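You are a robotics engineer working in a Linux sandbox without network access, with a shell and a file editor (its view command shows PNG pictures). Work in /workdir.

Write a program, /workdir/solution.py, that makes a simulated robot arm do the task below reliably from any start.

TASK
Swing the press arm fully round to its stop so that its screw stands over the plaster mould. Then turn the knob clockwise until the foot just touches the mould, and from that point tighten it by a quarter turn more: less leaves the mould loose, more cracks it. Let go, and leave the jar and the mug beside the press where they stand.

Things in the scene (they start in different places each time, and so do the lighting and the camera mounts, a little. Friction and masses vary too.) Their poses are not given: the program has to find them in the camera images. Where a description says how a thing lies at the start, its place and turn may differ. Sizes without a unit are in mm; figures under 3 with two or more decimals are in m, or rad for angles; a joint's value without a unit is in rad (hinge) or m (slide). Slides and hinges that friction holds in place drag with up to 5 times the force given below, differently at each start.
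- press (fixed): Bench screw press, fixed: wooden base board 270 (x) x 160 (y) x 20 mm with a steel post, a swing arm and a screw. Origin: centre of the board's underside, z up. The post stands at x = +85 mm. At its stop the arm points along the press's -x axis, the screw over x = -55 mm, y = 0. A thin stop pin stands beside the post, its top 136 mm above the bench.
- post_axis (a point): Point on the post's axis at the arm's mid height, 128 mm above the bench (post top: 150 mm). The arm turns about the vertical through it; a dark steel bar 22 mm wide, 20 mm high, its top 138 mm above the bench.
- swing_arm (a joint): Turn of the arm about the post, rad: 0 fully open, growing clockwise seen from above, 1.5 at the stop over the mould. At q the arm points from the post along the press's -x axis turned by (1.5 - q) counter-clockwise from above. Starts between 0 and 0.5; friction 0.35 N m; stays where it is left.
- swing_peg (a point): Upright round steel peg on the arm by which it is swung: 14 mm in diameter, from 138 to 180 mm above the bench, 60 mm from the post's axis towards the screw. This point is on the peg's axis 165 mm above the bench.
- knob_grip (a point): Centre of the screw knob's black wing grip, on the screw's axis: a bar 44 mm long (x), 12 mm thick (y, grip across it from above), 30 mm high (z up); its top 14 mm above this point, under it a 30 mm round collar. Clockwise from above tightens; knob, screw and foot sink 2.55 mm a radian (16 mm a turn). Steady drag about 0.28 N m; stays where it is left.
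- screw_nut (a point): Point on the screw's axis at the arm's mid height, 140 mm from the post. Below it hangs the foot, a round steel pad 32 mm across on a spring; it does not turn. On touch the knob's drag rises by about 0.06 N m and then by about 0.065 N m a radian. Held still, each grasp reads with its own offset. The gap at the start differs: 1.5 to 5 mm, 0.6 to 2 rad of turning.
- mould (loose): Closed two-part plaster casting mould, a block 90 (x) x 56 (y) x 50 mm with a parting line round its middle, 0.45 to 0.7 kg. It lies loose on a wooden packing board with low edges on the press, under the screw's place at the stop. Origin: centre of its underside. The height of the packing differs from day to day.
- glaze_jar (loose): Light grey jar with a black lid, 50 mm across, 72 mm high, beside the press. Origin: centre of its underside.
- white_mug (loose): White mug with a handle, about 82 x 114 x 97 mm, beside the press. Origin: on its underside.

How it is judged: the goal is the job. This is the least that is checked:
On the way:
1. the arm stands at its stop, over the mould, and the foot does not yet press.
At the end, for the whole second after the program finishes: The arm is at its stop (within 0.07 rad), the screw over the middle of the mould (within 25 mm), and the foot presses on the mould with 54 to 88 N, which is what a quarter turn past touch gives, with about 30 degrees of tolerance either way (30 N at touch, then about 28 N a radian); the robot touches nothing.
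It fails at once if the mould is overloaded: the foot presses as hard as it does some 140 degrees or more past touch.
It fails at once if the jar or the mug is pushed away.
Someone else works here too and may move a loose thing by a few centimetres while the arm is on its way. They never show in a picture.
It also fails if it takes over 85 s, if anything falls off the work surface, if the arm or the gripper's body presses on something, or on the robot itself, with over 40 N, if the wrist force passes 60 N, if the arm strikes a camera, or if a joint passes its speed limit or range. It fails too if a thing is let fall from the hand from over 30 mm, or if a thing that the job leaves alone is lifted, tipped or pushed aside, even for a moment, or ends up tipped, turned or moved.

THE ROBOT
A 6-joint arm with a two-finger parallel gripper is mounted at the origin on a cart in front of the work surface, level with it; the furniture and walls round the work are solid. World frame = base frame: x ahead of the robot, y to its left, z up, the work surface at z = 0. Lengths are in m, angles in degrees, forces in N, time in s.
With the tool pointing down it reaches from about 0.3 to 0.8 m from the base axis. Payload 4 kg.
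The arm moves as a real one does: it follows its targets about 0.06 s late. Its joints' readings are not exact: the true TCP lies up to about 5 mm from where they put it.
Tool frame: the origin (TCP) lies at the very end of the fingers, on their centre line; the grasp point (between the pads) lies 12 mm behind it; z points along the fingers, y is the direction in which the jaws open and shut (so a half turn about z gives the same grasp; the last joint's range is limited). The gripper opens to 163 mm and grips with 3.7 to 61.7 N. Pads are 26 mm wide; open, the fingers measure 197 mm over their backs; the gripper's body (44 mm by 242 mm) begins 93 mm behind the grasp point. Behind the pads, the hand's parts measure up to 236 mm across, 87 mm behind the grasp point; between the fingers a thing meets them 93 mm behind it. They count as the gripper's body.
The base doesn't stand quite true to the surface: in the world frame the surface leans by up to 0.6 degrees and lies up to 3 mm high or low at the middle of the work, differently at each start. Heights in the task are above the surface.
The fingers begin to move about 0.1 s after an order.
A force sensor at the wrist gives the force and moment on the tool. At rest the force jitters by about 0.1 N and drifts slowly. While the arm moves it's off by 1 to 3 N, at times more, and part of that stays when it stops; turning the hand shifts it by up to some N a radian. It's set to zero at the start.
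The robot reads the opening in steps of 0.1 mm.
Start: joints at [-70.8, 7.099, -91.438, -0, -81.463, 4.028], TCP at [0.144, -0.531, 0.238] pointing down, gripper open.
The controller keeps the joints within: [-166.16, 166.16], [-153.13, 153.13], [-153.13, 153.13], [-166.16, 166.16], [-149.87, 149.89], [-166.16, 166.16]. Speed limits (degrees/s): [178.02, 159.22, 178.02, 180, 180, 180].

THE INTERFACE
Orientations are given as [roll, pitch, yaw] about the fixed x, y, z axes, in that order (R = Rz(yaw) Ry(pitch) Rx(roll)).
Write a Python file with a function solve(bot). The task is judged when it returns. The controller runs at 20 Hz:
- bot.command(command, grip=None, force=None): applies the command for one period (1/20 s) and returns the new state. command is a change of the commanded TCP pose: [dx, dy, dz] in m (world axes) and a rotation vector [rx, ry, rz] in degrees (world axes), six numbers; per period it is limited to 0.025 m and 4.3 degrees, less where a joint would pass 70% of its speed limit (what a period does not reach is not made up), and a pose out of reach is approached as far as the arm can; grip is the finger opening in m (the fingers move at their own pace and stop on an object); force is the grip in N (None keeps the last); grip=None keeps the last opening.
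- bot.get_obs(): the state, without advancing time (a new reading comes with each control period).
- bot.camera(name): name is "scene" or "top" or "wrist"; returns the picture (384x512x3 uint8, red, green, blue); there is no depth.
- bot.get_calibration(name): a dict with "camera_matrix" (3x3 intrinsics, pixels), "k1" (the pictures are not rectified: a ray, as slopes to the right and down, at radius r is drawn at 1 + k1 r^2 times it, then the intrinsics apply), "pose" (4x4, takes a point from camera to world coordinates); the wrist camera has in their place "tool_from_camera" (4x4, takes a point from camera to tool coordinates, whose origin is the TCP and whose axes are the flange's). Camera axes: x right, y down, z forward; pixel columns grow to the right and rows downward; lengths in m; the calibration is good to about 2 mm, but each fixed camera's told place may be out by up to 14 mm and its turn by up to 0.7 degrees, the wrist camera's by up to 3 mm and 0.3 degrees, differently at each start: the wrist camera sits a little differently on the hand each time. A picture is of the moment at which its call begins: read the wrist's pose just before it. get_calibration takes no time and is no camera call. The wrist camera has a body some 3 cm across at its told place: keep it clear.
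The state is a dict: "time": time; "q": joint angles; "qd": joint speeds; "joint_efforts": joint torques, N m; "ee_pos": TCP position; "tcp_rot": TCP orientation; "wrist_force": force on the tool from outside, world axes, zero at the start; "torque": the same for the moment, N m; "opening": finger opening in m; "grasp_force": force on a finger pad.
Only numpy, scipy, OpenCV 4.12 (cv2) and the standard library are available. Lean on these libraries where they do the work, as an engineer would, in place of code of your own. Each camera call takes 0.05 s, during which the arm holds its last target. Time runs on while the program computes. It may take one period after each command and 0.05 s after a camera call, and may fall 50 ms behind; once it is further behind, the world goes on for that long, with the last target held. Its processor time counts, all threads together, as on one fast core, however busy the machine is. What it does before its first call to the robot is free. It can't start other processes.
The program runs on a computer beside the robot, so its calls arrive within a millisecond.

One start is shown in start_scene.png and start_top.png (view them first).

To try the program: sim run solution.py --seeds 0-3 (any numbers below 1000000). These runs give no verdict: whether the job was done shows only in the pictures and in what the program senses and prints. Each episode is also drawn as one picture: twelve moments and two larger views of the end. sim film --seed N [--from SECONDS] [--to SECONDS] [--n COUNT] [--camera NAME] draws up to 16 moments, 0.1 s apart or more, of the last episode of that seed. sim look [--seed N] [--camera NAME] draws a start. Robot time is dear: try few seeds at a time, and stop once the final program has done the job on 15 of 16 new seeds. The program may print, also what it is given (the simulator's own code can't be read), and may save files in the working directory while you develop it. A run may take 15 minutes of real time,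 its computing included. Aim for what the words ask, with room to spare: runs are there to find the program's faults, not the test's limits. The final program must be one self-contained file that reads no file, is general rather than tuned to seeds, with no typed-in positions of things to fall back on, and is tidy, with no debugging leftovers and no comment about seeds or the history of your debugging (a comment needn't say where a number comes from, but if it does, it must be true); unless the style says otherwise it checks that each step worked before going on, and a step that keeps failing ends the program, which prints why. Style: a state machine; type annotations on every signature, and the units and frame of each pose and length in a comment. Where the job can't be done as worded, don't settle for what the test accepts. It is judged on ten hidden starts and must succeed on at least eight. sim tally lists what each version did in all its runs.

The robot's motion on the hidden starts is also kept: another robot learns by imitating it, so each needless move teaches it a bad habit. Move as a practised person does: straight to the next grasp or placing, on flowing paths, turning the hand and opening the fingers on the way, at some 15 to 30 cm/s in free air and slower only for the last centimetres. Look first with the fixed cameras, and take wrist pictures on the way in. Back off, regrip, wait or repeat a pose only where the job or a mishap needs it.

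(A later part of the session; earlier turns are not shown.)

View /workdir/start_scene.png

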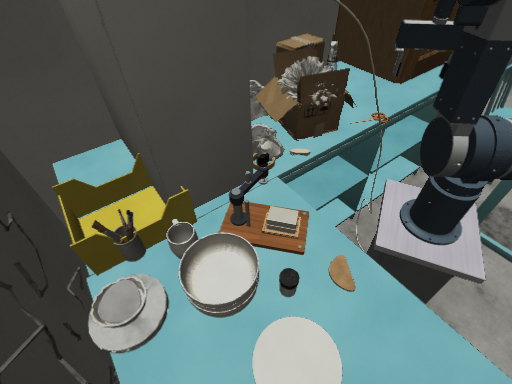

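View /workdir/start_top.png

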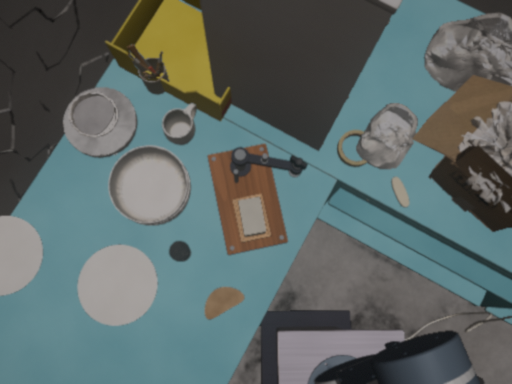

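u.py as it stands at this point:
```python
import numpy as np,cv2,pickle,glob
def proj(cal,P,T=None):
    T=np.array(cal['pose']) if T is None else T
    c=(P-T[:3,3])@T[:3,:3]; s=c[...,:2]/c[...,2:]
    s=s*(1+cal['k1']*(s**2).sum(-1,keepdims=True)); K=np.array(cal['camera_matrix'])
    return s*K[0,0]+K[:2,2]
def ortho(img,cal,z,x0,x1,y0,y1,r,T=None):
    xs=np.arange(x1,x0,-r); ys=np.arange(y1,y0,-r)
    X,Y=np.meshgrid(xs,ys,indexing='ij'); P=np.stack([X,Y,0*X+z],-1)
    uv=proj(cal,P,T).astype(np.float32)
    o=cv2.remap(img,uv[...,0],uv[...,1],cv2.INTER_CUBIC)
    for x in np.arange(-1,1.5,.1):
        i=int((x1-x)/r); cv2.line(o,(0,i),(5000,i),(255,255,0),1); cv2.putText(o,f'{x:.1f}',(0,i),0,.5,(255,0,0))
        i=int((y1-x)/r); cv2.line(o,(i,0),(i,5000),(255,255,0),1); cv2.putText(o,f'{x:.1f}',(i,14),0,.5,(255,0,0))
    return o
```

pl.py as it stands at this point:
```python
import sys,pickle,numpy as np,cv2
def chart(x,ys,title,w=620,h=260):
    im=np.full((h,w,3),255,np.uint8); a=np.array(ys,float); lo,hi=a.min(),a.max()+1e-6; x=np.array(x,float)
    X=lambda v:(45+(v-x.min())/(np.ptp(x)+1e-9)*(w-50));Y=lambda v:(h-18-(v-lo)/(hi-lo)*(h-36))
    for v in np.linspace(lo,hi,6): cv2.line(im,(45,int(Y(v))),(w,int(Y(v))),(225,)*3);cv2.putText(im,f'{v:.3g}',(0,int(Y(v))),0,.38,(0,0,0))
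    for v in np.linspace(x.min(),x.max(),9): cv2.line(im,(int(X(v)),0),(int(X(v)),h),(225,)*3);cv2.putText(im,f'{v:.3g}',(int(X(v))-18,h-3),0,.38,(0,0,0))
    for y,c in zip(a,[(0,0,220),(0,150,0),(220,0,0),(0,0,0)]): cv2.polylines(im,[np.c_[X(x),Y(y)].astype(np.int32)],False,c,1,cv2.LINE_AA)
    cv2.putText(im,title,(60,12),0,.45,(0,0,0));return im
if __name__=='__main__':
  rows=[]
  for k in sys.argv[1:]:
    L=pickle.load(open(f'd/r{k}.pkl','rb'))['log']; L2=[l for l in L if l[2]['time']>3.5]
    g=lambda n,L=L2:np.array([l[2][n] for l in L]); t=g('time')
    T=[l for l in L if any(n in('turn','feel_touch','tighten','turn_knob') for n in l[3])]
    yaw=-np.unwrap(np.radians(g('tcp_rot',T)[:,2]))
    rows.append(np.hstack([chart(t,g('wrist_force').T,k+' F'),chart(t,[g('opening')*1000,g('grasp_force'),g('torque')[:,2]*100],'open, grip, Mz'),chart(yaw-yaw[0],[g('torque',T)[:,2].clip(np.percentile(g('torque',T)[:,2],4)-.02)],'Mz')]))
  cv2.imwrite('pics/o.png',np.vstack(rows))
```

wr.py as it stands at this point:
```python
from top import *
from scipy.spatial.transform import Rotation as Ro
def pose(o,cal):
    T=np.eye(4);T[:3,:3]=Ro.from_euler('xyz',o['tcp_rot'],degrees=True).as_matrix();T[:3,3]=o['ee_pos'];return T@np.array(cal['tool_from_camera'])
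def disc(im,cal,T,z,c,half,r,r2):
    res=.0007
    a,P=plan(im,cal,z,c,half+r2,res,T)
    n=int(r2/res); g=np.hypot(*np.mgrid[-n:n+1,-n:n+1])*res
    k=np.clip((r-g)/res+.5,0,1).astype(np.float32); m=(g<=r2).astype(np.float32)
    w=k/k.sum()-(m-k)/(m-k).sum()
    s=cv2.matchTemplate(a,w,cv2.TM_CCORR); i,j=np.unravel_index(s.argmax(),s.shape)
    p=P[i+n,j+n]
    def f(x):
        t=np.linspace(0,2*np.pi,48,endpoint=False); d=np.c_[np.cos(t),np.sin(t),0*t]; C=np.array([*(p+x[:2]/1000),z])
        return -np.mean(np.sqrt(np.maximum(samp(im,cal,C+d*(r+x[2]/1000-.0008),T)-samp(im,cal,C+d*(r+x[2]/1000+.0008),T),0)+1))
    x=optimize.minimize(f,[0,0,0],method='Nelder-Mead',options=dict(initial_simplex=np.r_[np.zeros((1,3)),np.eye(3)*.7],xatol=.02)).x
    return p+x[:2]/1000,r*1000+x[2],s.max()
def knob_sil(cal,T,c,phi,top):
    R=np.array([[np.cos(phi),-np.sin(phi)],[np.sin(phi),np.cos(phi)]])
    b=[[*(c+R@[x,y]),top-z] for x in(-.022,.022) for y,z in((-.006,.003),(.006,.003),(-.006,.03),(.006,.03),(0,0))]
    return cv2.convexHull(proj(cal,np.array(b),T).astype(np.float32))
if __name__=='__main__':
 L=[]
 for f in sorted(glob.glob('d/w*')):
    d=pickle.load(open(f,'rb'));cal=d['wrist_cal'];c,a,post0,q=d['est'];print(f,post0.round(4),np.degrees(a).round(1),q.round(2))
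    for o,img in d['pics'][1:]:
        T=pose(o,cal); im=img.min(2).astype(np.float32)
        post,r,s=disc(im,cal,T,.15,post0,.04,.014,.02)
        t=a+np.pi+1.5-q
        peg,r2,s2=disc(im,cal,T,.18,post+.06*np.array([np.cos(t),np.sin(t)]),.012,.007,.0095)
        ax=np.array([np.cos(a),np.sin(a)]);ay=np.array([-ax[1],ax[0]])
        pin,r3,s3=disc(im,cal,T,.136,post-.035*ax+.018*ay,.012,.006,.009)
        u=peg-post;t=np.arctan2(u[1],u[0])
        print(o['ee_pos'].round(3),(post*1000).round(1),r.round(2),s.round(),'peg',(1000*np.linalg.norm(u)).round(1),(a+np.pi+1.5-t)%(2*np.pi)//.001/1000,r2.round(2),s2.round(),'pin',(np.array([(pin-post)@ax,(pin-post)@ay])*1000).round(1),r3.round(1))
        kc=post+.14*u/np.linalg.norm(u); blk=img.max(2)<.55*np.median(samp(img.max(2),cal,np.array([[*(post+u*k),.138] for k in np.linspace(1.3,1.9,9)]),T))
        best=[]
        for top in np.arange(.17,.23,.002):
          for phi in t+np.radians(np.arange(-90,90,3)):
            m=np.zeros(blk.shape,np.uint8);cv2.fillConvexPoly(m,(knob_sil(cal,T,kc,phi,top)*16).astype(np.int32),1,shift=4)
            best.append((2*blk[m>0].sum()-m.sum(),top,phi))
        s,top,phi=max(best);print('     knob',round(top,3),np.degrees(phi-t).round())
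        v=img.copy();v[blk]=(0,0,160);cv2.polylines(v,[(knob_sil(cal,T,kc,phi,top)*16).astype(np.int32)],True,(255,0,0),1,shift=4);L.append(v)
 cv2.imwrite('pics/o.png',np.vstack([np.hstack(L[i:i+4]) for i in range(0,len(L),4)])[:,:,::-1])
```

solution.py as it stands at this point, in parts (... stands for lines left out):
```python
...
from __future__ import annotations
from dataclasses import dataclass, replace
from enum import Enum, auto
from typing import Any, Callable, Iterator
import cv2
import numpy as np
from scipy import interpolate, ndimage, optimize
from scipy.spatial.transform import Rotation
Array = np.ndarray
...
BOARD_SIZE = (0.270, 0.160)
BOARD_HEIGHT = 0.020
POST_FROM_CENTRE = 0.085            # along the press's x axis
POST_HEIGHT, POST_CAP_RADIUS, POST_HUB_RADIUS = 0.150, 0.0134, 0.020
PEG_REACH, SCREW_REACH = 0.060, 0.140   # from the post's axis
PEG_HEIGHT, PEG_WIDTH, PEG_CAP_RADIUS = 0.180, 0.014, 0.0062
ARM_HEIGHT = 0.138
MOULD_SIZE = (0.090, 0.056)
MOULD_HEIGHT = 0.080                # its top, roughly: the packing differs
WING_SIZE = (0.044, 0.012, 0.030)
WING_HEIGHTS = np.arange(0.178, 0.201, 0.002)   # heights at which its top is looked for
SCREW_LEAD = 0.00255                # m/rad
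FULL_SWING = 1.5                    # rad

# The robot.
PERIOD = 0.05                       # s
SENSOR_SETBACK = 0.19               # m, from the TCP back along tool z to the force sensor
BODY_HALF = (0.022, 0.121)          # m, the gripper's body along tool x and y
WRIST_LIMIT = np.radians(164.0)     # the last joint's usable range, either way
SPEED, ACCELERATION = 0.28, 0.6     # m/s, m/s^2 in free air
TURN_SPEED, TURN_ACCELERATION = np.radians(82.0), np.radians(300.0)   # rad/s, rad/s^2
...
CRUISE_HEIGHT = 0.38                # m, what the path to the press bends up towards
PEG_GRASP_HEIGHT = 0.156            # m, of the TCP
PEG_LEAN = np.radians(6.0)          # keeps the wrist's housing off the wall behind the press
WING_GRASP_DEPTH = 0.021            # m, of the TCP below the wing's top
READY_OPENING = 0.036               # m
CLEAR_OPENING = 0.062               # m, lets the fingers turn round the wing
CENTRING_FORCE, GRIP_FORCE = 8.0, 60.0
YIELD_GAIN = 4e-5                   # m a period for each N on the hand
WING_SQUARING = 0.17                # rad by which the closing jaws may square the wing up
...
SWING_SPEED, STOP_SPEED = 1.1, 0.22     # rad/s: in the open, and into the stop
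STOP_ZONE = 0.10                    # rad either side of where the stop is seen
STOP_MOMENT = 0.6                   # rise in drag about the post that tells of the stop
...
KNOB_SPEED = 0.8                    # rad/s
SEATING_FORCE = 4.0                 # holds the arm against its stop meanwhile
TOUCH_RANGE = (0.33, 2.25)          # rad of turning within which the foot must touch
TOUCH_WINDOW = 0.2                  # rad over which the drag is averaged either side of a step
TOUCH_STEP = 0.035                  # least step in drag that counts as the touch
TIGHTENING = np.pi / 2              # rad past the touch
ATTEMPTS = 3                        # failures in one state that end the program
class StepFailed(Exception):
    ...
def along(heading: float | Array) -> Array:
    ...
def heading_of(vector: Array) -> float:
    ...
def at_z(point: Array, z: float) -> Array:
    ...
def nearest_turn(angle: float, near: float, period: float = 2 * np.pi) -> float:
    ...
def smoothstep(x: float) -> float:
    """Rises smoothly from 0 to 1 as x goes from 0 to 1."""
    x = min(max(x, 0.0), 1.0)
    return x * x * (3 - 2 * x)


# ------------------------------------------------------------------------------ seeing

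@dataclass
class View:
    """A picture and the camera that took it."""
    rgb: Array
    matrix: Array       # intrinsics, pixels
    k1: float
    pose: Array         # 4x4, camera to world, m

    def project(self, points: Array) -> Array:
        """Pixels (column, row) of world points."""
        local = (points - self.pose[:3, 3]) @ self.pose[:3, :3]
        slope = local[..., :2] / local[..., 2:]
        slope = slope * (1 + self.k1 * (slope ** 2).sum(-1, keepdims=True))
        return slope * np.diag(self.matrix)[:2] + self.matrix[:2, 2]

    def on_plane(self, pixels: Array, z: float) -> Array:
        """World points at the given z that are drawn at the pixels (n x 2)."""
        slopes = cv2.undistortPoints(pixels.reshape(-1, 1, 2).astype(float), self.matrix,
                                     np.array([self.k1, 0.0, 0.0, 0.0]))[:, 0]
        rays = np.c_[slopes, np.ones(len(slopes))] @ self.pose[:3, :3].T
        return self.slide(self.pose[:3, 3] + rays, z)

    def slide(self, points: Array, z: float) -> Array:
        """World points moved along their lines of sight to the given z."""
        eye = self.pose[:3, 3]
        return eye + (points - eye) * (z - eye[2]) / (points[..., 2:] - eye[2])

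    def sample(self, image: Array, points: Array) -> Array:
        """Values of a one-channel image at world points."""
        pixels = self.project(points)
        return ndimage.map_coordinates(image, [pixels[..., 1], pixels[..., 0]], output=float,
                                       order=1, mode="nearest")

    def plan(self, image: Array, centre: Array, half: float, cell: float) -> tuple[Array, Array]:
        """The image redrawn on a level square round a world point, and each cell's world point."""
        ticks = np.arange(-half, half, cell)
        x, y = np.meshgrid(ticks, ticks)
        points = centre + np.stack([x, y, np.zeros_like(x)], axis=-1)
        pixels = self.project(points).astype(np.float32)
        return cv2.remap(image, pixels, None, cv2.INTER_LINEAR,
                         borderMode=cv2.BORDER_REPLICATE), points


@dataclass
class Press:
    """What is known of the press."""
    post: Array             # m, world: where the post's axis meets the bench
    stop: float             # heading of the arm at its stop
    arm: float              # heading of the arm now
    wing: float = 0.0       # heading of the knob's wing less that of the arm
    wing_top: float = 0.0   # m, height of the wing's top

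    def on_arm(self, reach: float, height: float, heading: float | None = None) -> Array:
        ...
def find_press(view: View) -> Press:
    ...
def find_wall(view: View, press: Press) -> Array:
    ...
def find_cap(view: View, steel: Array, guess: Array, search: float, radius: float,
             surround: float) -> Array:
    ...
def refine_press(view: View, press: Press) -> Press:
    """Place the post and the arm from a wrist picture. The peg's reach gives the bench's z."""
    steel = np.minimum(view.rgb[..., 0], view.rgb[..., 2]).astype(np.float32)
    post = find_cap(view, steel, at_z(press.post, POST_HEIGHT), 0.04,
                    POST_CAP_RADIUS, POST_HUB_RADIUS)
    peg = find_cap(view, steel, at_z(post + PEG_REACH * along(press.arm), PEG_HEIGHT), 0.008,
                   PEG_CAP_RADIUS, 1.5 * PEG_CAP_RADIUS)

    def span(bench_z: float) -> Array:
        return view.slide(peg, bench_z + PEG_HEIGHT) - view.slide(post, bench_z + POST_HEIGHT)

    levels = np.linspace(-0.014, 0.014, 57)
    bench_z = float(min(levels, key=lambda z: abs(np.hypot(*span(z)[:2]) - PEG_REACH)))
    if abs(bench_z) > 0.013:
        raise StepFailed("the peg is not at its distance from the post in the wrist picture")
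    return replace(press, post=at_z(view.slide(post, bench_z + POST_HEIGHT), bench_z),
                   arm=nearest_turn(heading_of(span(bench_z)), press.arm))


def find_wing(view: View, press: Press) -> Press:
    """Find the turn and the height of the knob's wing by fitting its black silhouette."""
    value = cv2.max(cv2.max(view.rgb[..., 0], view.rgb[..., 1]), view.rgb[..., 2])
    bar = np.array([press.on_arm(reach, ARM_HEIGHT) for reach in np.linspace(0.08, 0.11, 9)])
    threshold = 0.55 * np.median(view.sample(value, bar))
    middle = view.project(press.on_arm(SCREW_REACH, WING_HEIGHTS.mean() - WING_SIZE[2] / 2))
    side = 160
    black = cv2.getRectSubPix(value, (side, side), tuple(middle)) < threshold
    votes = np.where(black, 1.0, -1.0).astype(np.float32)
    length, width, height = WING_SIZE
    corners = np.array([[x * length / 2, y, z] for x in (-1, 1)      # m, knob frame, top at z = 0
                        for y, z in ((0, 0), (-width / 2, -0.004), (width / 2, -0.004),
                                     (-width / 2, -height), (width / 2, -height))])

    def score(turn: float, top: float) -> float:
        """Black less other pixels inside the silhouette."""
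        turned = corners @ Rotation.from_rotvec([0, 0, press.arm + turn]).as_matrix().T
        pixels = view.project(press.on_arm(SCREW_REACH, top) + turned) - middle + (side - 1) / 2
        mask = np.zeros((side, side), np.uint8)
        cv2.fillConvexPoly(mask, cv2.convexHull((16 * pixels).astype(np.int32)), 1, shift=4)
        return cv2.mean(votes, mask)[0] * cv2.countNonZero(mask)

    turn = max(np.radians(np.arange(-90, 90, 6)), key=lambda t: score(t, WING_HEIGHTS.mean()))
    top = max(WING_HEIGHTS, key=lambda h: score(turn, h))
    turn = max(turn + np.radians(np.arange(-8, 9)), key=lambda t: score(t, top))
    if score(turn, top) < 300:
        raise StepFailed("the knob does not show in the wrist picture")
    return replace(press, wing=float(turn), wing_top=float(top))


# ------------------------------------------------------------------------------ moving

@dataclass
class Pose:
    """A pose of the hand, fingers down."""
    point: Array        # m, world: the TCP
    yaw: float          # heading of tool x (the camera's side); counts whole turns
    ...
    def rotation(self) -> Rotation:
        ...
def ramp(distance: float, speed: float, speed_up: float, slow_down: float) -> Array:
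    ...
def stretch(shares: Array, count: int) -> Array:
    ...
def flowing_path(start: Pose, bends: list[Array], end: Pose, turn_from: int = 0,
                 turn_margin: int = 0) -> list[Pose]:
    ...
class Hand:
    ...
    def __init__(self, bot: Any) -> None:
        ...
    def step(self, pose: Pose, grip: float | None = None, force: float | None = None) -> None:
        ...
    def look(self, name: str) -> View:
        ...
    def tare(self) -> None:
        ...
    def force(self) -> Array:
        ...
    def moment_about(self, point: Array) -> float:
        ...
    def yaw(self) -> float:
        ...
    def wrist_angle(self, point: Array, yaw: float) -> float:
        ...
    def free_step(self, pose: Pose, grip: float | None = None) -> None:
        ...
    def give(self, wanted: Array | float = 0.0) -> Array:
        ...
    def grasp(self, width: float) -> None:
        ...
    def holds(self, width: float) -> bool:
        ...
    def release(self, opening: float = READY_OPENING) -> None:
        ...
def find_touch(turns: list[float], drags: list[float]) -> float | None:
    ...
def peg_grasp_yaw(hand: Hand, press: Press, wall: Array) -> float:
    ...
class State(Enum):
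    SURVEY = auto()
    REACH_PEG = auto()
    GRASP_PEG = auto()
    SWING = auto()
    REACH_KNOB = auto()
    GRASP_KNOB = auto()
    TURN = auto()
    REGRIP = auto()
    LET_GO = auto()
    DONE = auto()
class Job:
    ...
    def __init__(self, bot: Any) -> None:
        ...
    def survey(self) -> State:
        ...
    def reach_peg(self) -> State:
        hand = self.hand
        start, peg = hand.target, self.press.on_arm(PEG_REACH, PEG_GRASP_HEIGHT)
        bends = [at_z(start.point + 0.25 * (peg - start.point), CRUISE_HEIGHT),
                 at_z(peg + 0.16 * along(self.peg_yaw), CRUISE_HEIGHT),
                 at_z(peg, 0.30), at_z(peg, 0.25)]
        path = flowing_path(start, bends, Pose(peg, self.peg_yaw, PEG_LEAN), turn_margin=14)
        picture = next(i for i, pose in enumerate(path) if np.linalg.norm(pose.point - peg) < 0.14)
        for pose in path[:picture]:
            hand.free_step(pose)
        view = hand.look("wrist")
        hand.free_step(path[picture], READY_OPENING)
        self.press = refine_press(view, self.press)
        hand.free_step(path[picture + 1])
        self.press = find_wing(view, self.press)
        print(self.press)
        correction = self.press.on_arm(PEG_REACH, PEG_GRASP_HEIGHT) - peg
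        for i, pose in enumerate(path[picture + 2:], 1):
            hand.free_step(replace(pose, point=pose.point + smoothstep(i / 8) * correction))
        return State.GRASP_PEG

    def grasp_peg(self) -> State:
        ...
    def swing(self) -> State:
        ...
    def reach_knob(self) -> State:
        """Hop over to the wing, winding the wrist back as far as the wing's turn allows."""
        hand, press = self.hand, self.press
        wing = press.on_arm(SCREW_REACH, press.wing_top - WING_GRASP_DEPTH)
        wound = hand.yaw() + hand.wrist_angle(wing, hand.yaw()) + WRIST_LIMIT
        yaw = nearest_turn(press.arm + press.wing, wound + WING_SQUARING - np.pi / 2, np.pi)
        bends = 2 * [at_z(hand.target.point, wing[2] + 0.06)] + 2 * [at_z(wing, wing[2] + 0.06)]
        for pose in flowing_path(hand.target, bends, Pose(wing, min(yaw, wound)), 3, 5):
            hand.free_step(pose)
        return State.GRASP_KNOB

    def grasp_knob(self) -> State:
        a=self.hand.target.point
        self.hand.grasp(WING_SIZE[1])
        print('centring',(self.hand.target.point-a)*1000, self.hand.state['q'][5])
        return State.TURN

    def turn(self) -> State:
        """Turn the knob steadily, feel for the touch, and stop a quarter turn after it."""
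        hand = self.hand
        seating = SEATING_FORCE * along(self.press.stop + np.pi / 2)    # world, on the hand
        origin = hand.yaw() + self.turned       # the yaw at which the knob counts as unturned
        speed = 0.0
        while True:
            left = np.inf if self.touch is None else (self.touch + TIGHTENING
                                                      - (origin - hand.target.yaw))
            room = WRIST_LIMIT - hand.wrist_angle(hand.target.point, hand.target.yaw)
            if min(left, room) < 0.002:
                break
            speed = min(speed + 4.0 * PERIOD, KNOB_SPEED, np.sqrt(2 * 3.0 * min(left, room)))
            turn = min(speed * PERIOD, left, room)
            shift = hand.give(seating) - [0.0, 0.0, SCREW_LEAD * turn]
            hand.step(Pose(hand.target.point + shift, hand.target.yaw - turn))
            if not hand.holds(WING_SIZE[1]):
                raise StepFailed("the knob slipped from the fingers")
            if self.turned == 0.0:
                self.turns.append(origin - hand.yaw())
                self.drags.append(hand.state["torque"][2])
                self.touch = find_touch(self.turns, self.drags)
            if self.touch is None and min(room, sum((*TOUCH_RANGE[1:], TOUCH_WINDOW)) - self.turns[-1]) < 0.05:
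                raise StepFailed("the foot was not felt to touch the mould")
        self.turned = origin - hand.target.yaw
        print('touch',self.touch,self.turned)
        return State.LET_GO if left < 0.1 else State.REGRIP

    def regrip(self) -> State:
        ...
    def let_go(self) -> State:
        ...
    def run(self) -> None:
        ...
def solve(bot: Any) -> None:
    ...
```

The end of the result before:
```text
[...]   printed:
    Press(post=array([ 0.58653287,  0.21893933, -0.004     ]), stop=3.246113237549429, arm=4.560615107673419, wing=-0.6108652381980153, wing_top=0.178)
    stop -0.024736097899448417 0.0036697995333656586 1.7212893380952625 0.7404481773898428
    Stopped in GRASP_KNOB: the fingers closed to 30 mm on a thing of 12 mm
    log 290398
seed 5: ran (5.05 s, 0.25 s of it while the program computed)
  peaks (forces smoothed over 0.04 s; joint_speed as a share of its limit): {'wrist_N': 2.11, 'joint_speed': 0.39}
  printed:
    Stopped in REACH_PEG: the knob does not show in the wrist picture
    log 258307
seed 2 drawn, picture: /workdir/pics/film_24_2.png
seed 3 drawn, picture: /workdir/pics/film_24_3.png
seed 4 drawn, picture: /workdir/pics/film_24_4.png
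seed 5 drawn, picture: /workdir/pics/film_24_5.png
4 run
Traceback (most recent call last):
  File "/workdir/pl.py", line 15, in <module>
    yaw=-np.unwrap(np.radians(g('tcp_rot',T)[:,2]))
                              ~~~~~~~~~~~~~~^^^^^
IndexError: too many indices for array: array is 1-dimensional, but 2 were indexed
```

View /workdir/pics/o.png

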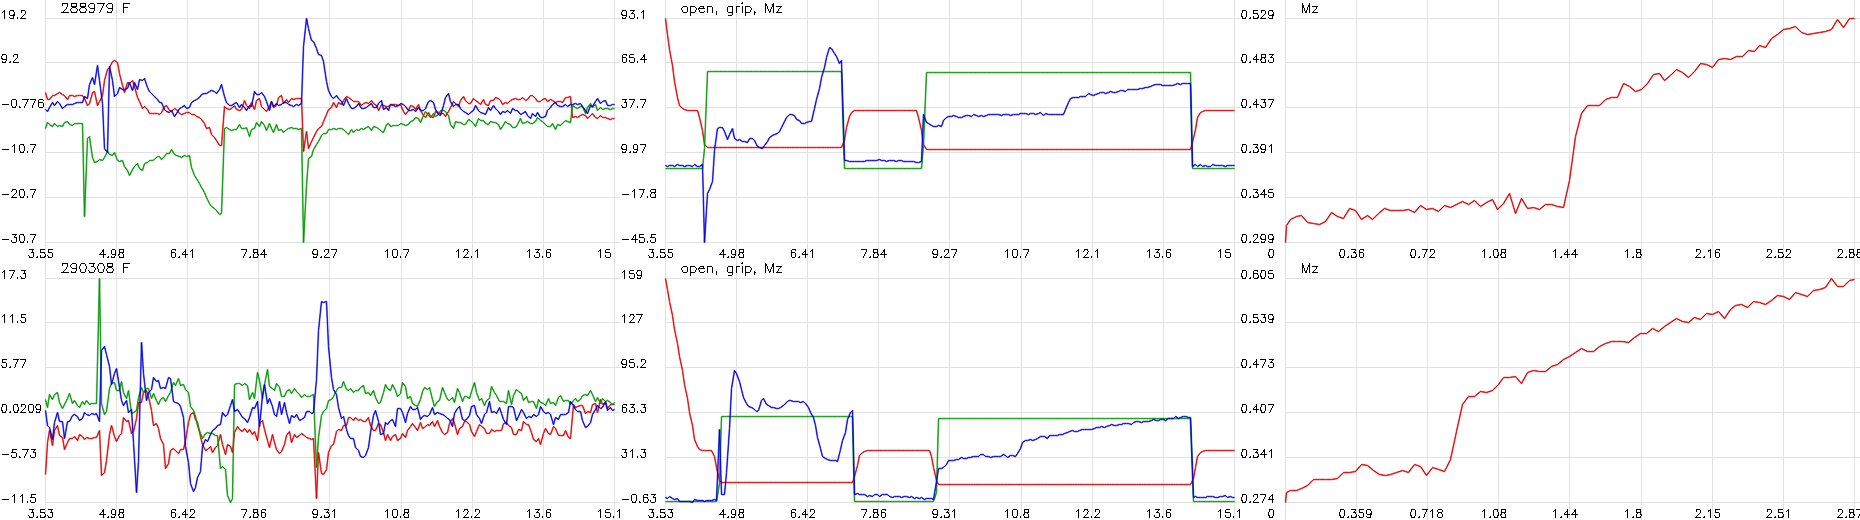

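```bash
cd /workdir; python3 -c "
from u import *
L=[]
for k in '269350 271919 290398 258307'.split():
    p=pickle.load(open(f'd/r{k}.pkl','rb'))['pics']; print(p[1][1]['ee_pos'],p[1][1]['tcp_rot'])
    L.append(np.vstack([(255*(p[1][2]/255)**.6).astype(np.uint8),p[-1][2]]))
cv2.imwrite('pics/o2.png',np.hstack(L)[:,:,::-1])"; python3 pl.py 269350 271919
```

View /workdir/pics/o2.png

View /workdir/pics/o.png

```text
[0.49993049 0.17033205 0.29640703] [-179.87166209    5.64366114  157.26306764]
[0.46372243 0.08156836 0.30098714] [-179.90176977    5.59759901  147.18375708]
[0.5060328  0.12040389 0.30050511] [179.97859364   5.77318082 152.25772692]
[0.4835109  0.16244177 0.29563986] [-179.79971145    5.57819973  156.84219058]
```

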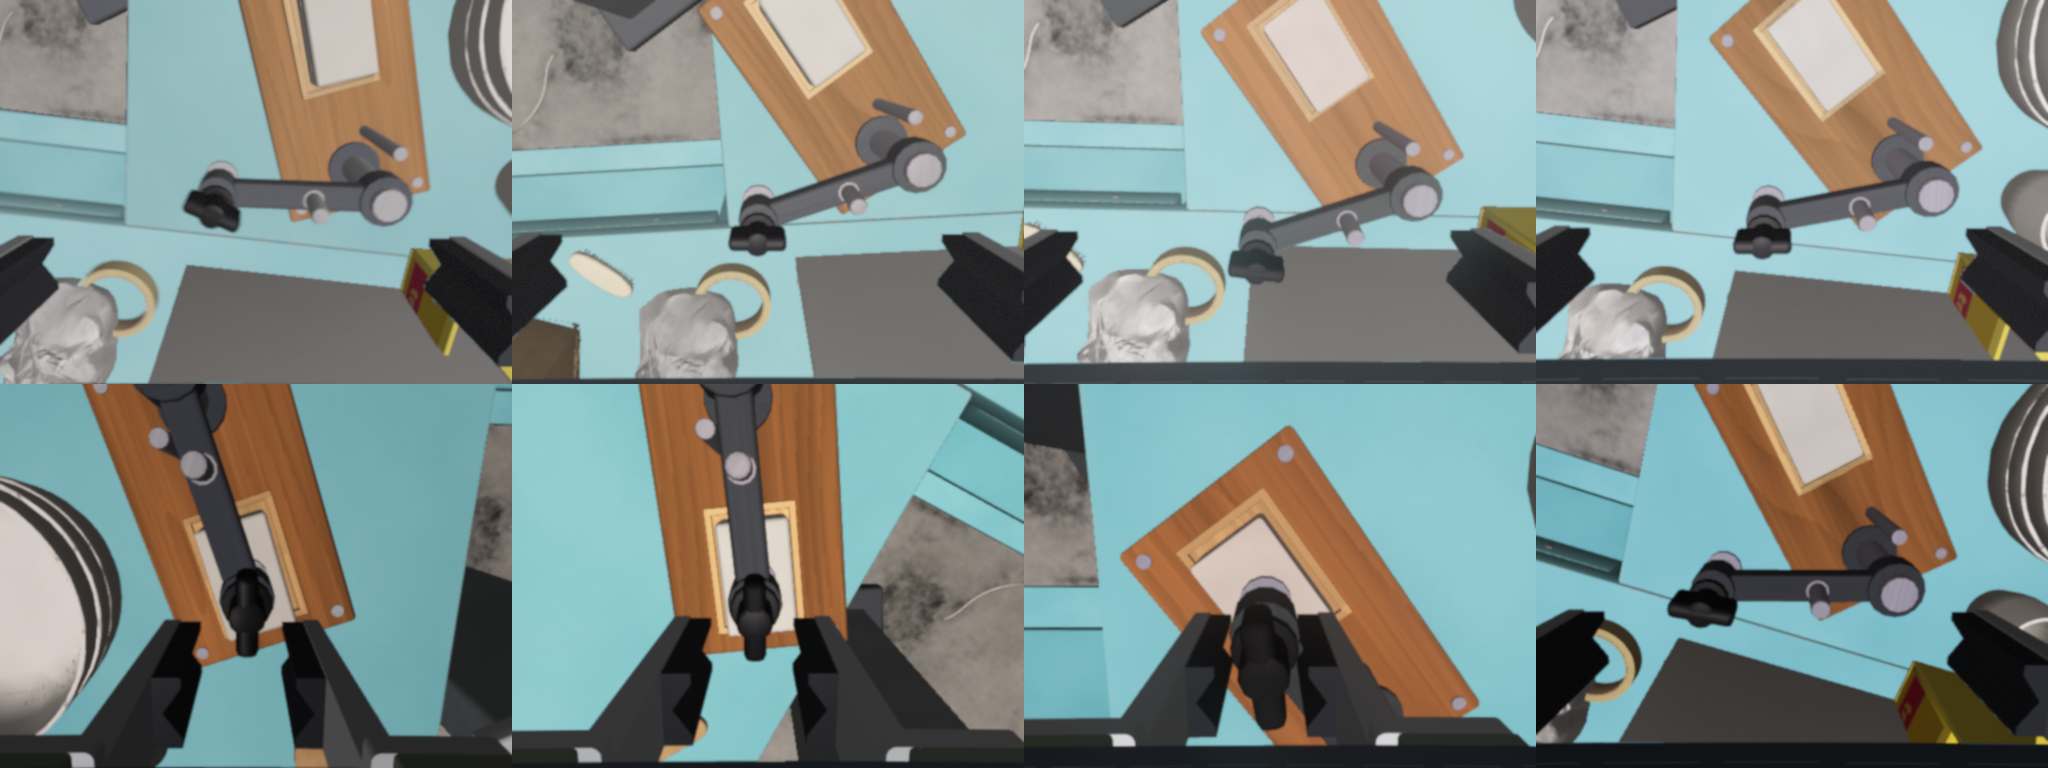

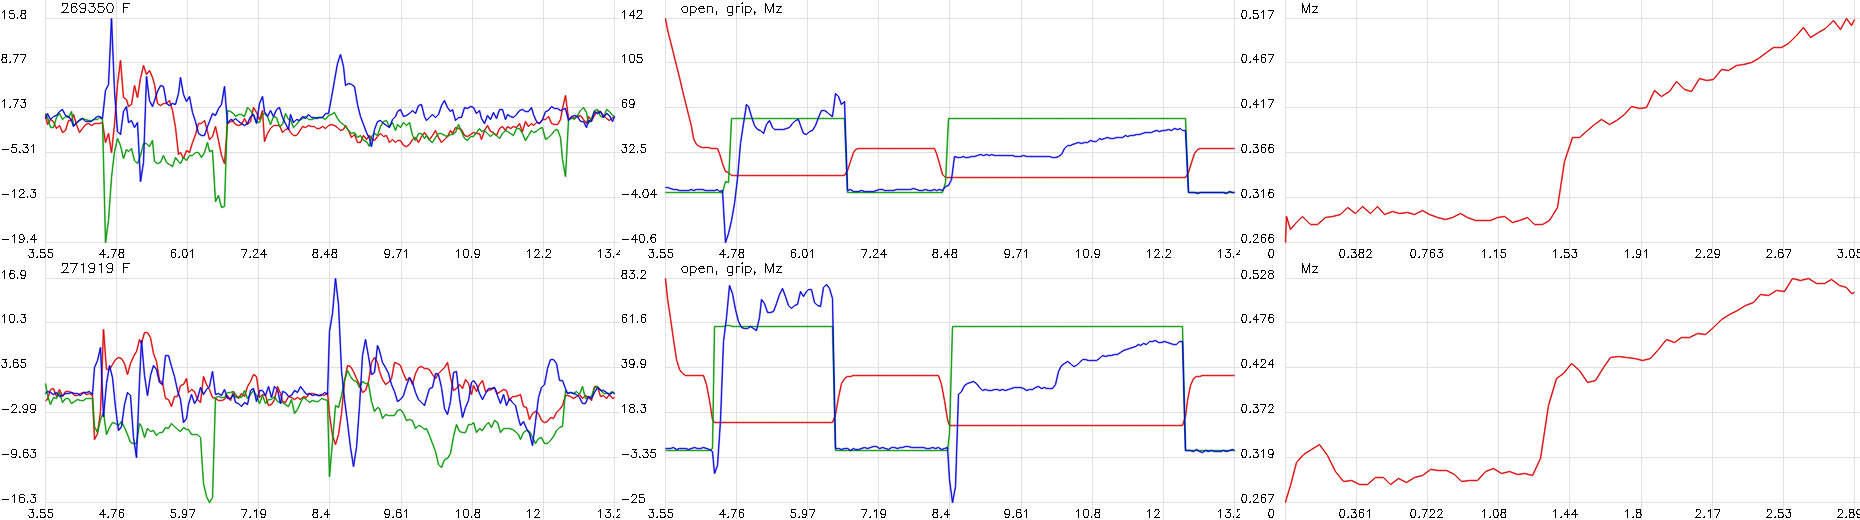

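```bash
cd /workdir; cat > ed2.py <<'E'
s=open('solution.py').read()
def rep(a,b,new):
    global s
    i=s.index(a); j=s.index(b,i) if b else len(s); s=s[:i]+new+s[j:]
rep('def find_wing','# ------------------------------------------------------------------------------ moving','''def wing_silhouette(view: View, top: Array, heading: float, corner: Array, side: int) -> Array:
    """Mask of the wing, its top at a world point, in the square of pixels that begins at `corner`."""
    length, width, height = WING_SIZE
    section = [(0.0, 0.0), (-width / 2, -0.004), (width / 2, -0.004),   # m, knob frame: y, z
               (-width / 2, -height), (width / 2, -height)]
    bar = np.array([[x, y, z] for x in (-length / 2, length / 2) for y, z in section])
    boss = at_z(WING_BOSS_RADIUS * along(np.linspace(0, 2 * np.pi, 16)), -0.003)
    mask = np.zeros((side, side), np.uint8)
    for part in (Rotation.from_rotvec([0.0, 0.0, heading]).apply(bar), boss):
        pixels = 16 * (view.project(top + part) - corner)
        cv2.fillConvexPoly(mask, cv2.convexHull(pixels.astype(np.int32)), 255, cv2.LINE_AA, 4)
    return mask.astype(np.float32) / 255


def find_wing(view: View, press: Press) -> float:
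    """Heading of the knob's black wing less that of the arm, from the edge of its silhouette."""
    side, play = 112, 3         # pixels: the square looked at, and how far the wing may be out
    top = press.on_arm(SCREW_REACH, WING_HEIGHT)
    corner = np.round(view.project(top - [0.0, 0.0, WING_SIZE[2] / 2])) - side // 2
    patch = cv2.getRectSubPix(view.rgb, (side + 2 * play,) * 2, tuple(corner + (side - 1) / 2))
    value = patch.max(axis=2).astype(np.float32)
    black = np.percentile(value, 3)
    lightness = np.clip((value - black) / 45.0, 0.0, 1.0).astype(np.float32)

    def contrast(turn: float) -> float:
        """How much lighter it is just outside the silhouette than just inside, summed round it."""
        mask = wing_silhouette(view, top, press.arm + turn, corner, side)
        edge = cv2.Laplacian(cv2.GaussianBlur(mask, (0, 0), 1.2), cv2.CV_32F)
        return float(cv2.matchTemplate(lightness, edge, cv2.TM_CCORR).max())

    turn = max(np.radians(np.arange(-90, 90, 10)), key=contrast)
    turn = max(turn + np.radians(np.arange(-6, 7, 2)), key=contrast)
    if contrast(turn) < 10:
        raise StepFailed("the knob does not show in the wrist picture")
    return float(turn)


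''')
rep('WING_HEIGHTS =','SCREW_LEAD','WING_HEIGHT, WING_BOSS_RADIUS = 0.187, 0.009    # its top before any turning; its middle\n')
s=s.replace("    wing_top: float = 0.0   # m, height of the wing's top\n","").replace("press.wing_top","WING_HEIGHT").replace("self.press = find_wing(view, self.press)","self.press.wing = find_wing(view, self.press)")
s=s.replace("PEG_HEIGHT), 0.008,","PEG_HEIGHT), 0.006,")
open('solution.py','w').write(s)
E
python3 ed2.py; cat > off.py <<'E'
import pickle,glob,time,cv2,numpy as np,solution as S,sys
from wr import pose
cv2.setNumThreads(1)
def V(im,cal,o=None): return S.View(im,np.array(cal['camera_matrix']),cal['k1'],np.array(cal['pose']) if o is None else pose(o,cal))
cases=[]
for f in sorted(glob.glob('d/w*')):
    d=pickle.load(open(f,'rb'))
    for o,im in d['pics'][1:4]: cases.append((f,V(d['top'],d['top_cal']),V(im,d['wrist_cal'],o)))
for f in sorted(glob.glob('d/r*')):
    p=pickle.load(open(f,'rb'))['pics']; cases.append((f,V(p[0][2],p[0][3]),V(p[1][2],p[1][3],p[1][1])))
L=[]
for f,t,w in cases:
    p=S.find_press(t);t0=time.time();p2=S.refine_press(w,p);t1=time.time();a=S.find_wing(w,p2);t2=time.time()
    top=p2.on_arm(.14,S.WING_HEIGHT);c=np.round(w.project(top-[0,0,.015]))-56
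    pa=cv2.getRectSubPix(w.rgb,(118,118),tuple(c+55.5));v=pa.max(2).astype(np.float32);li=np.clip((v-np.percentile(v,3))/45,0,1).astype(np.float32)
    def con(a):
        m=S.wing_silhouette(w,top,p2.arm+a,c,112);return cv2.matchTemplate(li,cv2.Laplacian(cv2.GaussianBlur(m,(0,0),1.2),cv2.CV_32F),cv2.TM_CCORR)
    r=con(a);j=np.unravel_index(r.argmax(),r.shape)
    print(f,p2.post.round(4),round(p2.arm-p.arm,3),np.degrees(a).round(),r.max().round(),max(con(a+np.radians(x)).max() for x in range(20,161,5)).round(),np.array(j)-3,round(t1-t0,3),round(t2-t1,3))
    m=S.wing_silhouette(w,top,p2.arm+a,c,112);im=cv2.resize((255*(pa[j[0]:j[0]+112,j[1]:j[1]+112]/255)**.6).astype(np.uint8),None,fx=2,fy=2,interpolation=cv2.INTER_CUBIC)
    cv2.drawContours(im,cv2.findContours((cv2.resize(m,None,fx=2,fy=2)>.5).astype(np.uint8),0,1)[0],-1,(255,0,0),1);L.append(im)
while len(L)%8:L.append(0*L[0])
cv2.imwrite('pics/o.png',np.vstack([np.hstack(L[i:i+8]) for i in range(0,len(L),8)])[:,:,::-1])
E
python3 off.py; cat > mv.py <<'E'
from u import *
import sys
L=[]
for k in sys.argv[1:]:
    p=pickle.load(open(f'd/r{k}.pkl','rb'))['pics']; a=p[0][2];b=[x for x in p if x[0]=='top'][-1][2]
    L.append(cv2.resize(cv2.addWeighted(a,.75,b,.75,0)[80:300,120:340],None,fx=1.7,fy=1.7))
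while len(L)%4:L.append(0*L[0])
cv2.imwrite('pics/o2.png',np.vstack([np.hstack(L[i:i+4]) for i in range(0,len(L),4)])[:,:,::-1])
E
python3 mv.py 269350 271919 290398 258307
```

View /workdir/pics/o.png

View /workdir/pics/o2.png

```text
d/w269350.pkl [ 0.5698  0.268  -0.0025] -0.004 -22.0 16.0 12.0 [-1  3] 0.026 0.16
d/w269350.pkl [ 0.5706  0.2676 -0.0025] -0.004 -22.0 18.0 12.0 [ 0 -2] 0.016 0.153
d/w269350.pkl [ 0.5712  0.2669 -0.003 ] -0.005 -22.0 22.0 15.0 [ 0 -3] 0.017 0.156
d/w271919.pkl [ 0.535   0.1948 -0.0025] -0.003 -20.0 16.0 12.0 [-1  3] 0.015 0.152
d/w271919.pkl [ 0.5354  0.1943 -0.002 ] -0.002 -20.0 17.0 13.0 [ 0 -1] 0.016 0.151
d/w271919.pkl [ 0.5365  0.1942 -0.004 ] -0.002 -20.0 21.0 15.0 [ 1 -3] 0.015 0.154
d/w288979.pkl [ 0.5238  0.1987 -0.001 ] 0.003 -2.0 20.0 11.0 [-1  3] 0.015 0.154
d/w288979.pkl [0.5245 0.1986 0.    ] -0.001 -2.0 20.0 11.0 [-1 -2] 0.014 0.153
d/w288979.pkl [0.525  0.1982 0.    ] 0.0 -2.0 22.0 14.0 [-1 -3] 0.014 0.137
d/w290308.pkl [ 0.5794  0.2204 -0.005 ] 0.007 -36.0 19.0 14.0 [2 3] 0.012 0.135
d/w290308.pkl [ 0.5807  0.2194 -0.0045] 0.006 -26.0 19.0 13.0 [1 2] 0.012 0.133
d/w290308.pkl [ 0.5813  0.2189 -0.005 ] 0.005 -22.0 21.0 15.0 [3 1] 0.012 0.139
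d/r258307.pkl [ 0.5494  0.2693 -0.003 ] 0.012 -10.0 15.0 13.0 [ 1 -1] 0.013 0.142
d/r269350.pkl [ 0.5701  0.268  -0.002 ] -0.001 -24.0 18.0 11.0 [1 3] 0.013 0.138
d/r271919.pkl [ 0.5353  0.1942 -0.003 ] -0.003 -18.0 16.0 13.0 [ 1 -2] 0.012 0.14
d/r290398.pkl [ 0.5861  0.2188 -0.003 ] 0.016 -30.0 18.0 12.0 [1 2] 0.014 0.141
```

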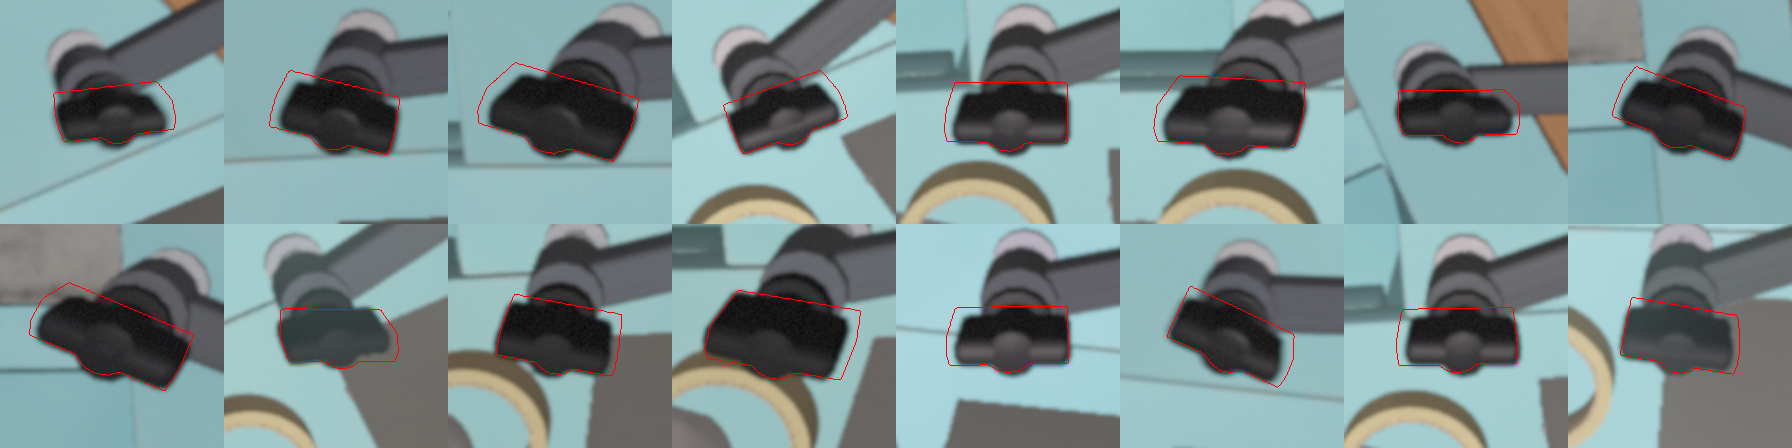

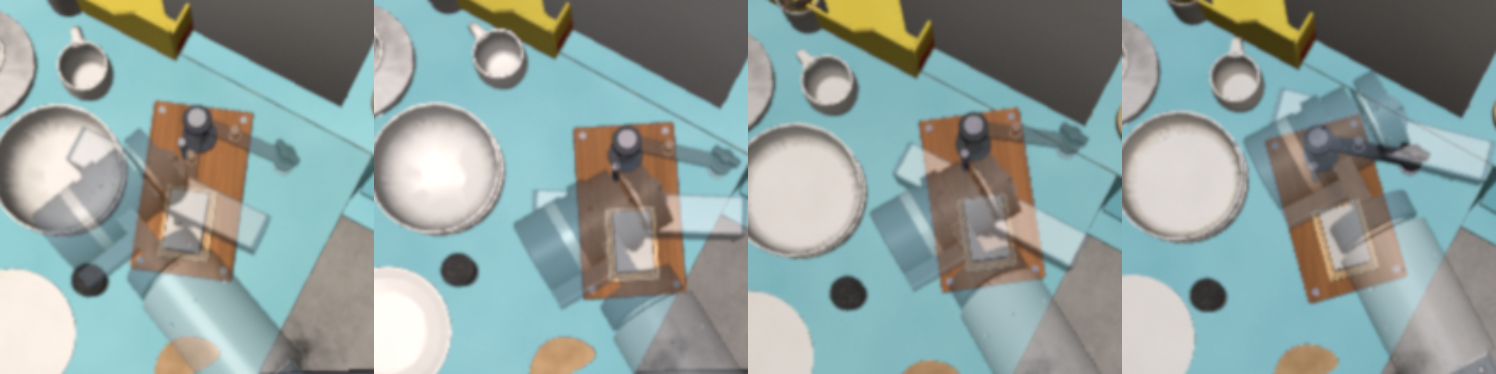

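```bash
cd /workdir; cat > ed3.py <<'E'
s=open('solution.py').read()
def rep(a,b,new):
    global s
    i=s.index(a); j=s.index(b,i) if b else len(s); s=s[:i]+new+s[j:]
rep('def wing_silhouette','# ------------------------------------------------------------------------------ moving','''def wing_silhouette(view: View, top: Array, heading: float, corner: Array, side: int) -> Array:
    """Mask of the wing, its top at a world point, in the square of pixels that begins at `corner`."""
    length, width, height = WING_LOOKS
    section = [(0.0, 0.0), (-width / 2, -width / 3), (width / 2, -width / 3),
               (-width / 2, -height), (width / 2, -height)]     # m, knob frame: y, z
    bar = [top + x * along(heading) + y * along(heading + np.pi / 2) + [0.0, 0.0, z]
           for x in (-length / 2, length / 2) for y, z in section]
    boss = at_z(top + WING_BOSS_RADIUS * along(np.linspace(0, 2 * np.pi, 16)), top[2] - BZ)
    mask = np.zeros((side, side), np.uint8)
    for part in (np.array(bar), boss):
        pixels = 16 * (view.project(part) - corner)
        cv2.fillConvexPoly(mask, cv2.convexHull(pixels.astype(np.int32)), 1, shift=4)
    return mask > 0


def find_wing(view: View, press: Press) -> float:
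    """Heading of the knob's black wing less that of the arm, from the edge of its silhouette."""
    side, play = 112, 2         # pixels: the square looked at, and how far the wing may be out
    top = press.on_arm(SCREW_REACH, WING_HEIGHT)
    corner = np.round(view.project(top - [0.0, 0.0, WING_LOOKS[2] / 2])) - side // 2
    patch = cv2.getRectSubPix(view.rgb, (side + 2 * play,) * 2, tuple(corner + (side - 1) / 2))
    value = patch.max(axis=2).astype(np.float32)
    lightness = np.log(np.maximum(value - np.percentile(value, 2), 0.0) + 15.0, dtype=np.float32)
    curvature = cv2.Laplacian(cv2.GaussianBlur(lightness, (0, 0), 1.0), cv2.CV_32F)
    shifted = np.lib.stride_tricks.sliding_window_view(curvature, (side, side)).reshape(-1, side ** 2)

    def contrast(turn: float) -> float:
        """The outward rise in lightness summed round the silhouette (by the divergence theorem)."""
        mask = wing_silhouette(view, top, press.arm + turn, corner, side)
        return float((shifted @ mask.ravel().astype(np.float32)).max())

    turn = max(np.radians(np.arange(-90, 90, 10)), key=contrast)
    turn = max(turn + np.radians(np.arange(-6, 7, 2)), key=contrast)
    global DBG; DBG=(contrast,corner)
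    if contrast(turn) < 10:
        raise StepFailed("the knob does not show in the wrist picture")
    return float(turn)


''')
s=s.replace("WING_SIZE = (0.044, 0.012, 0.030)","WING_WIDTH = 0.012\nBZ=.003\nWING_LOOKS = (0.042, 0.011, 0.024)").replace("WING_SIZE[1]","WING_WIDTH")
open('solution.py','w').write(s)
E
python3 ed3.py; sed -i '/^L=\[\]/,$d' off.py; cp off.py cases.py; cat > fit.py <<'E'
from cases import *
from scipy import optimize
P=[(w,S.refine_press(w,S.find_press(t))) for f,t,w in cases]
def f(x):
    S.WING_LOOKS=tuple(x[:3]/1000);S.WING_HEIGHT=x[3]/1000;S.WING_BOSS_RADIUS=x[4]/1000;S.BZ=x[5]/1000
    r=0
    for w,p in P:
        try: a=S.find_wing(w,p);r+=S.DBG[0](a)
        except S.StepFailed: pass
    return -r/len(P)
x0=np.array([42,11,24,187,9,3.])
r=optimize.minimize(f,x0,method='Nelder-Mead',options=dict(initial_simplex=x0+np.r_[np.zeros((1,6)),np.eye(6)*2],maxfev=150));print(r.x,r.fun,f(x0))
E
cat > off.py <<'E'
from cases import *
L=[]
for f,t,w in cases:
    p=S.find_press(t);t0=time.time();p2=S.refine_press(w,p);t1=time.time();a=S.find_wing(w,p2);t2=time.time()
    top=p2.on_arm(.14,S.WING_HEIGHT);c=np.round(w.project(top-[0,0,.015]))-56
    pa=cv2.getRectSubPix(w.rgb,(112,112),tuple(c+55.5));con=S.DBG[0]
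    print(f,p2.post.round(4),round(p2.arm-p.arm,3),np.degrees(a).round(),round(con(a)),round(max(con(a+np.radians(x)) for x in range(20,161,5))),round(t1-t0,3),round(t2-t1,3))
    m=S.wing_silhouette(w,top,p2.arm+a,c,112).astype(np.float32);im=cv2.resize((255*(pa/255)**.6).astype(np.uint8),None,fx=2,fy=2,interpolation=cv2.INTER_CUBIC)
    cv2.drawContours(im,cv2.findContours((cv2.resize(m,None,fx=2,fy=2)>.5).astype(np.uint8),0,1)[0],-1,(255,0,0),1);L.append(im)
while len(L)%8:L.append(0*L[0])
cv2.imwrite('pics/o.png',np.vstack([np.hstack(L[i:i+8]) for i in range(0,len(L),8)])[:,:,::-1])
E
OMP_NUM_THREADS=1 python3 fit.py
```

```text
[ 40.61593873   9.77506907  26.85576039 188.04118848   8.83491193
   2.43893955] -61.912930727005005 -56.44782495498657
```

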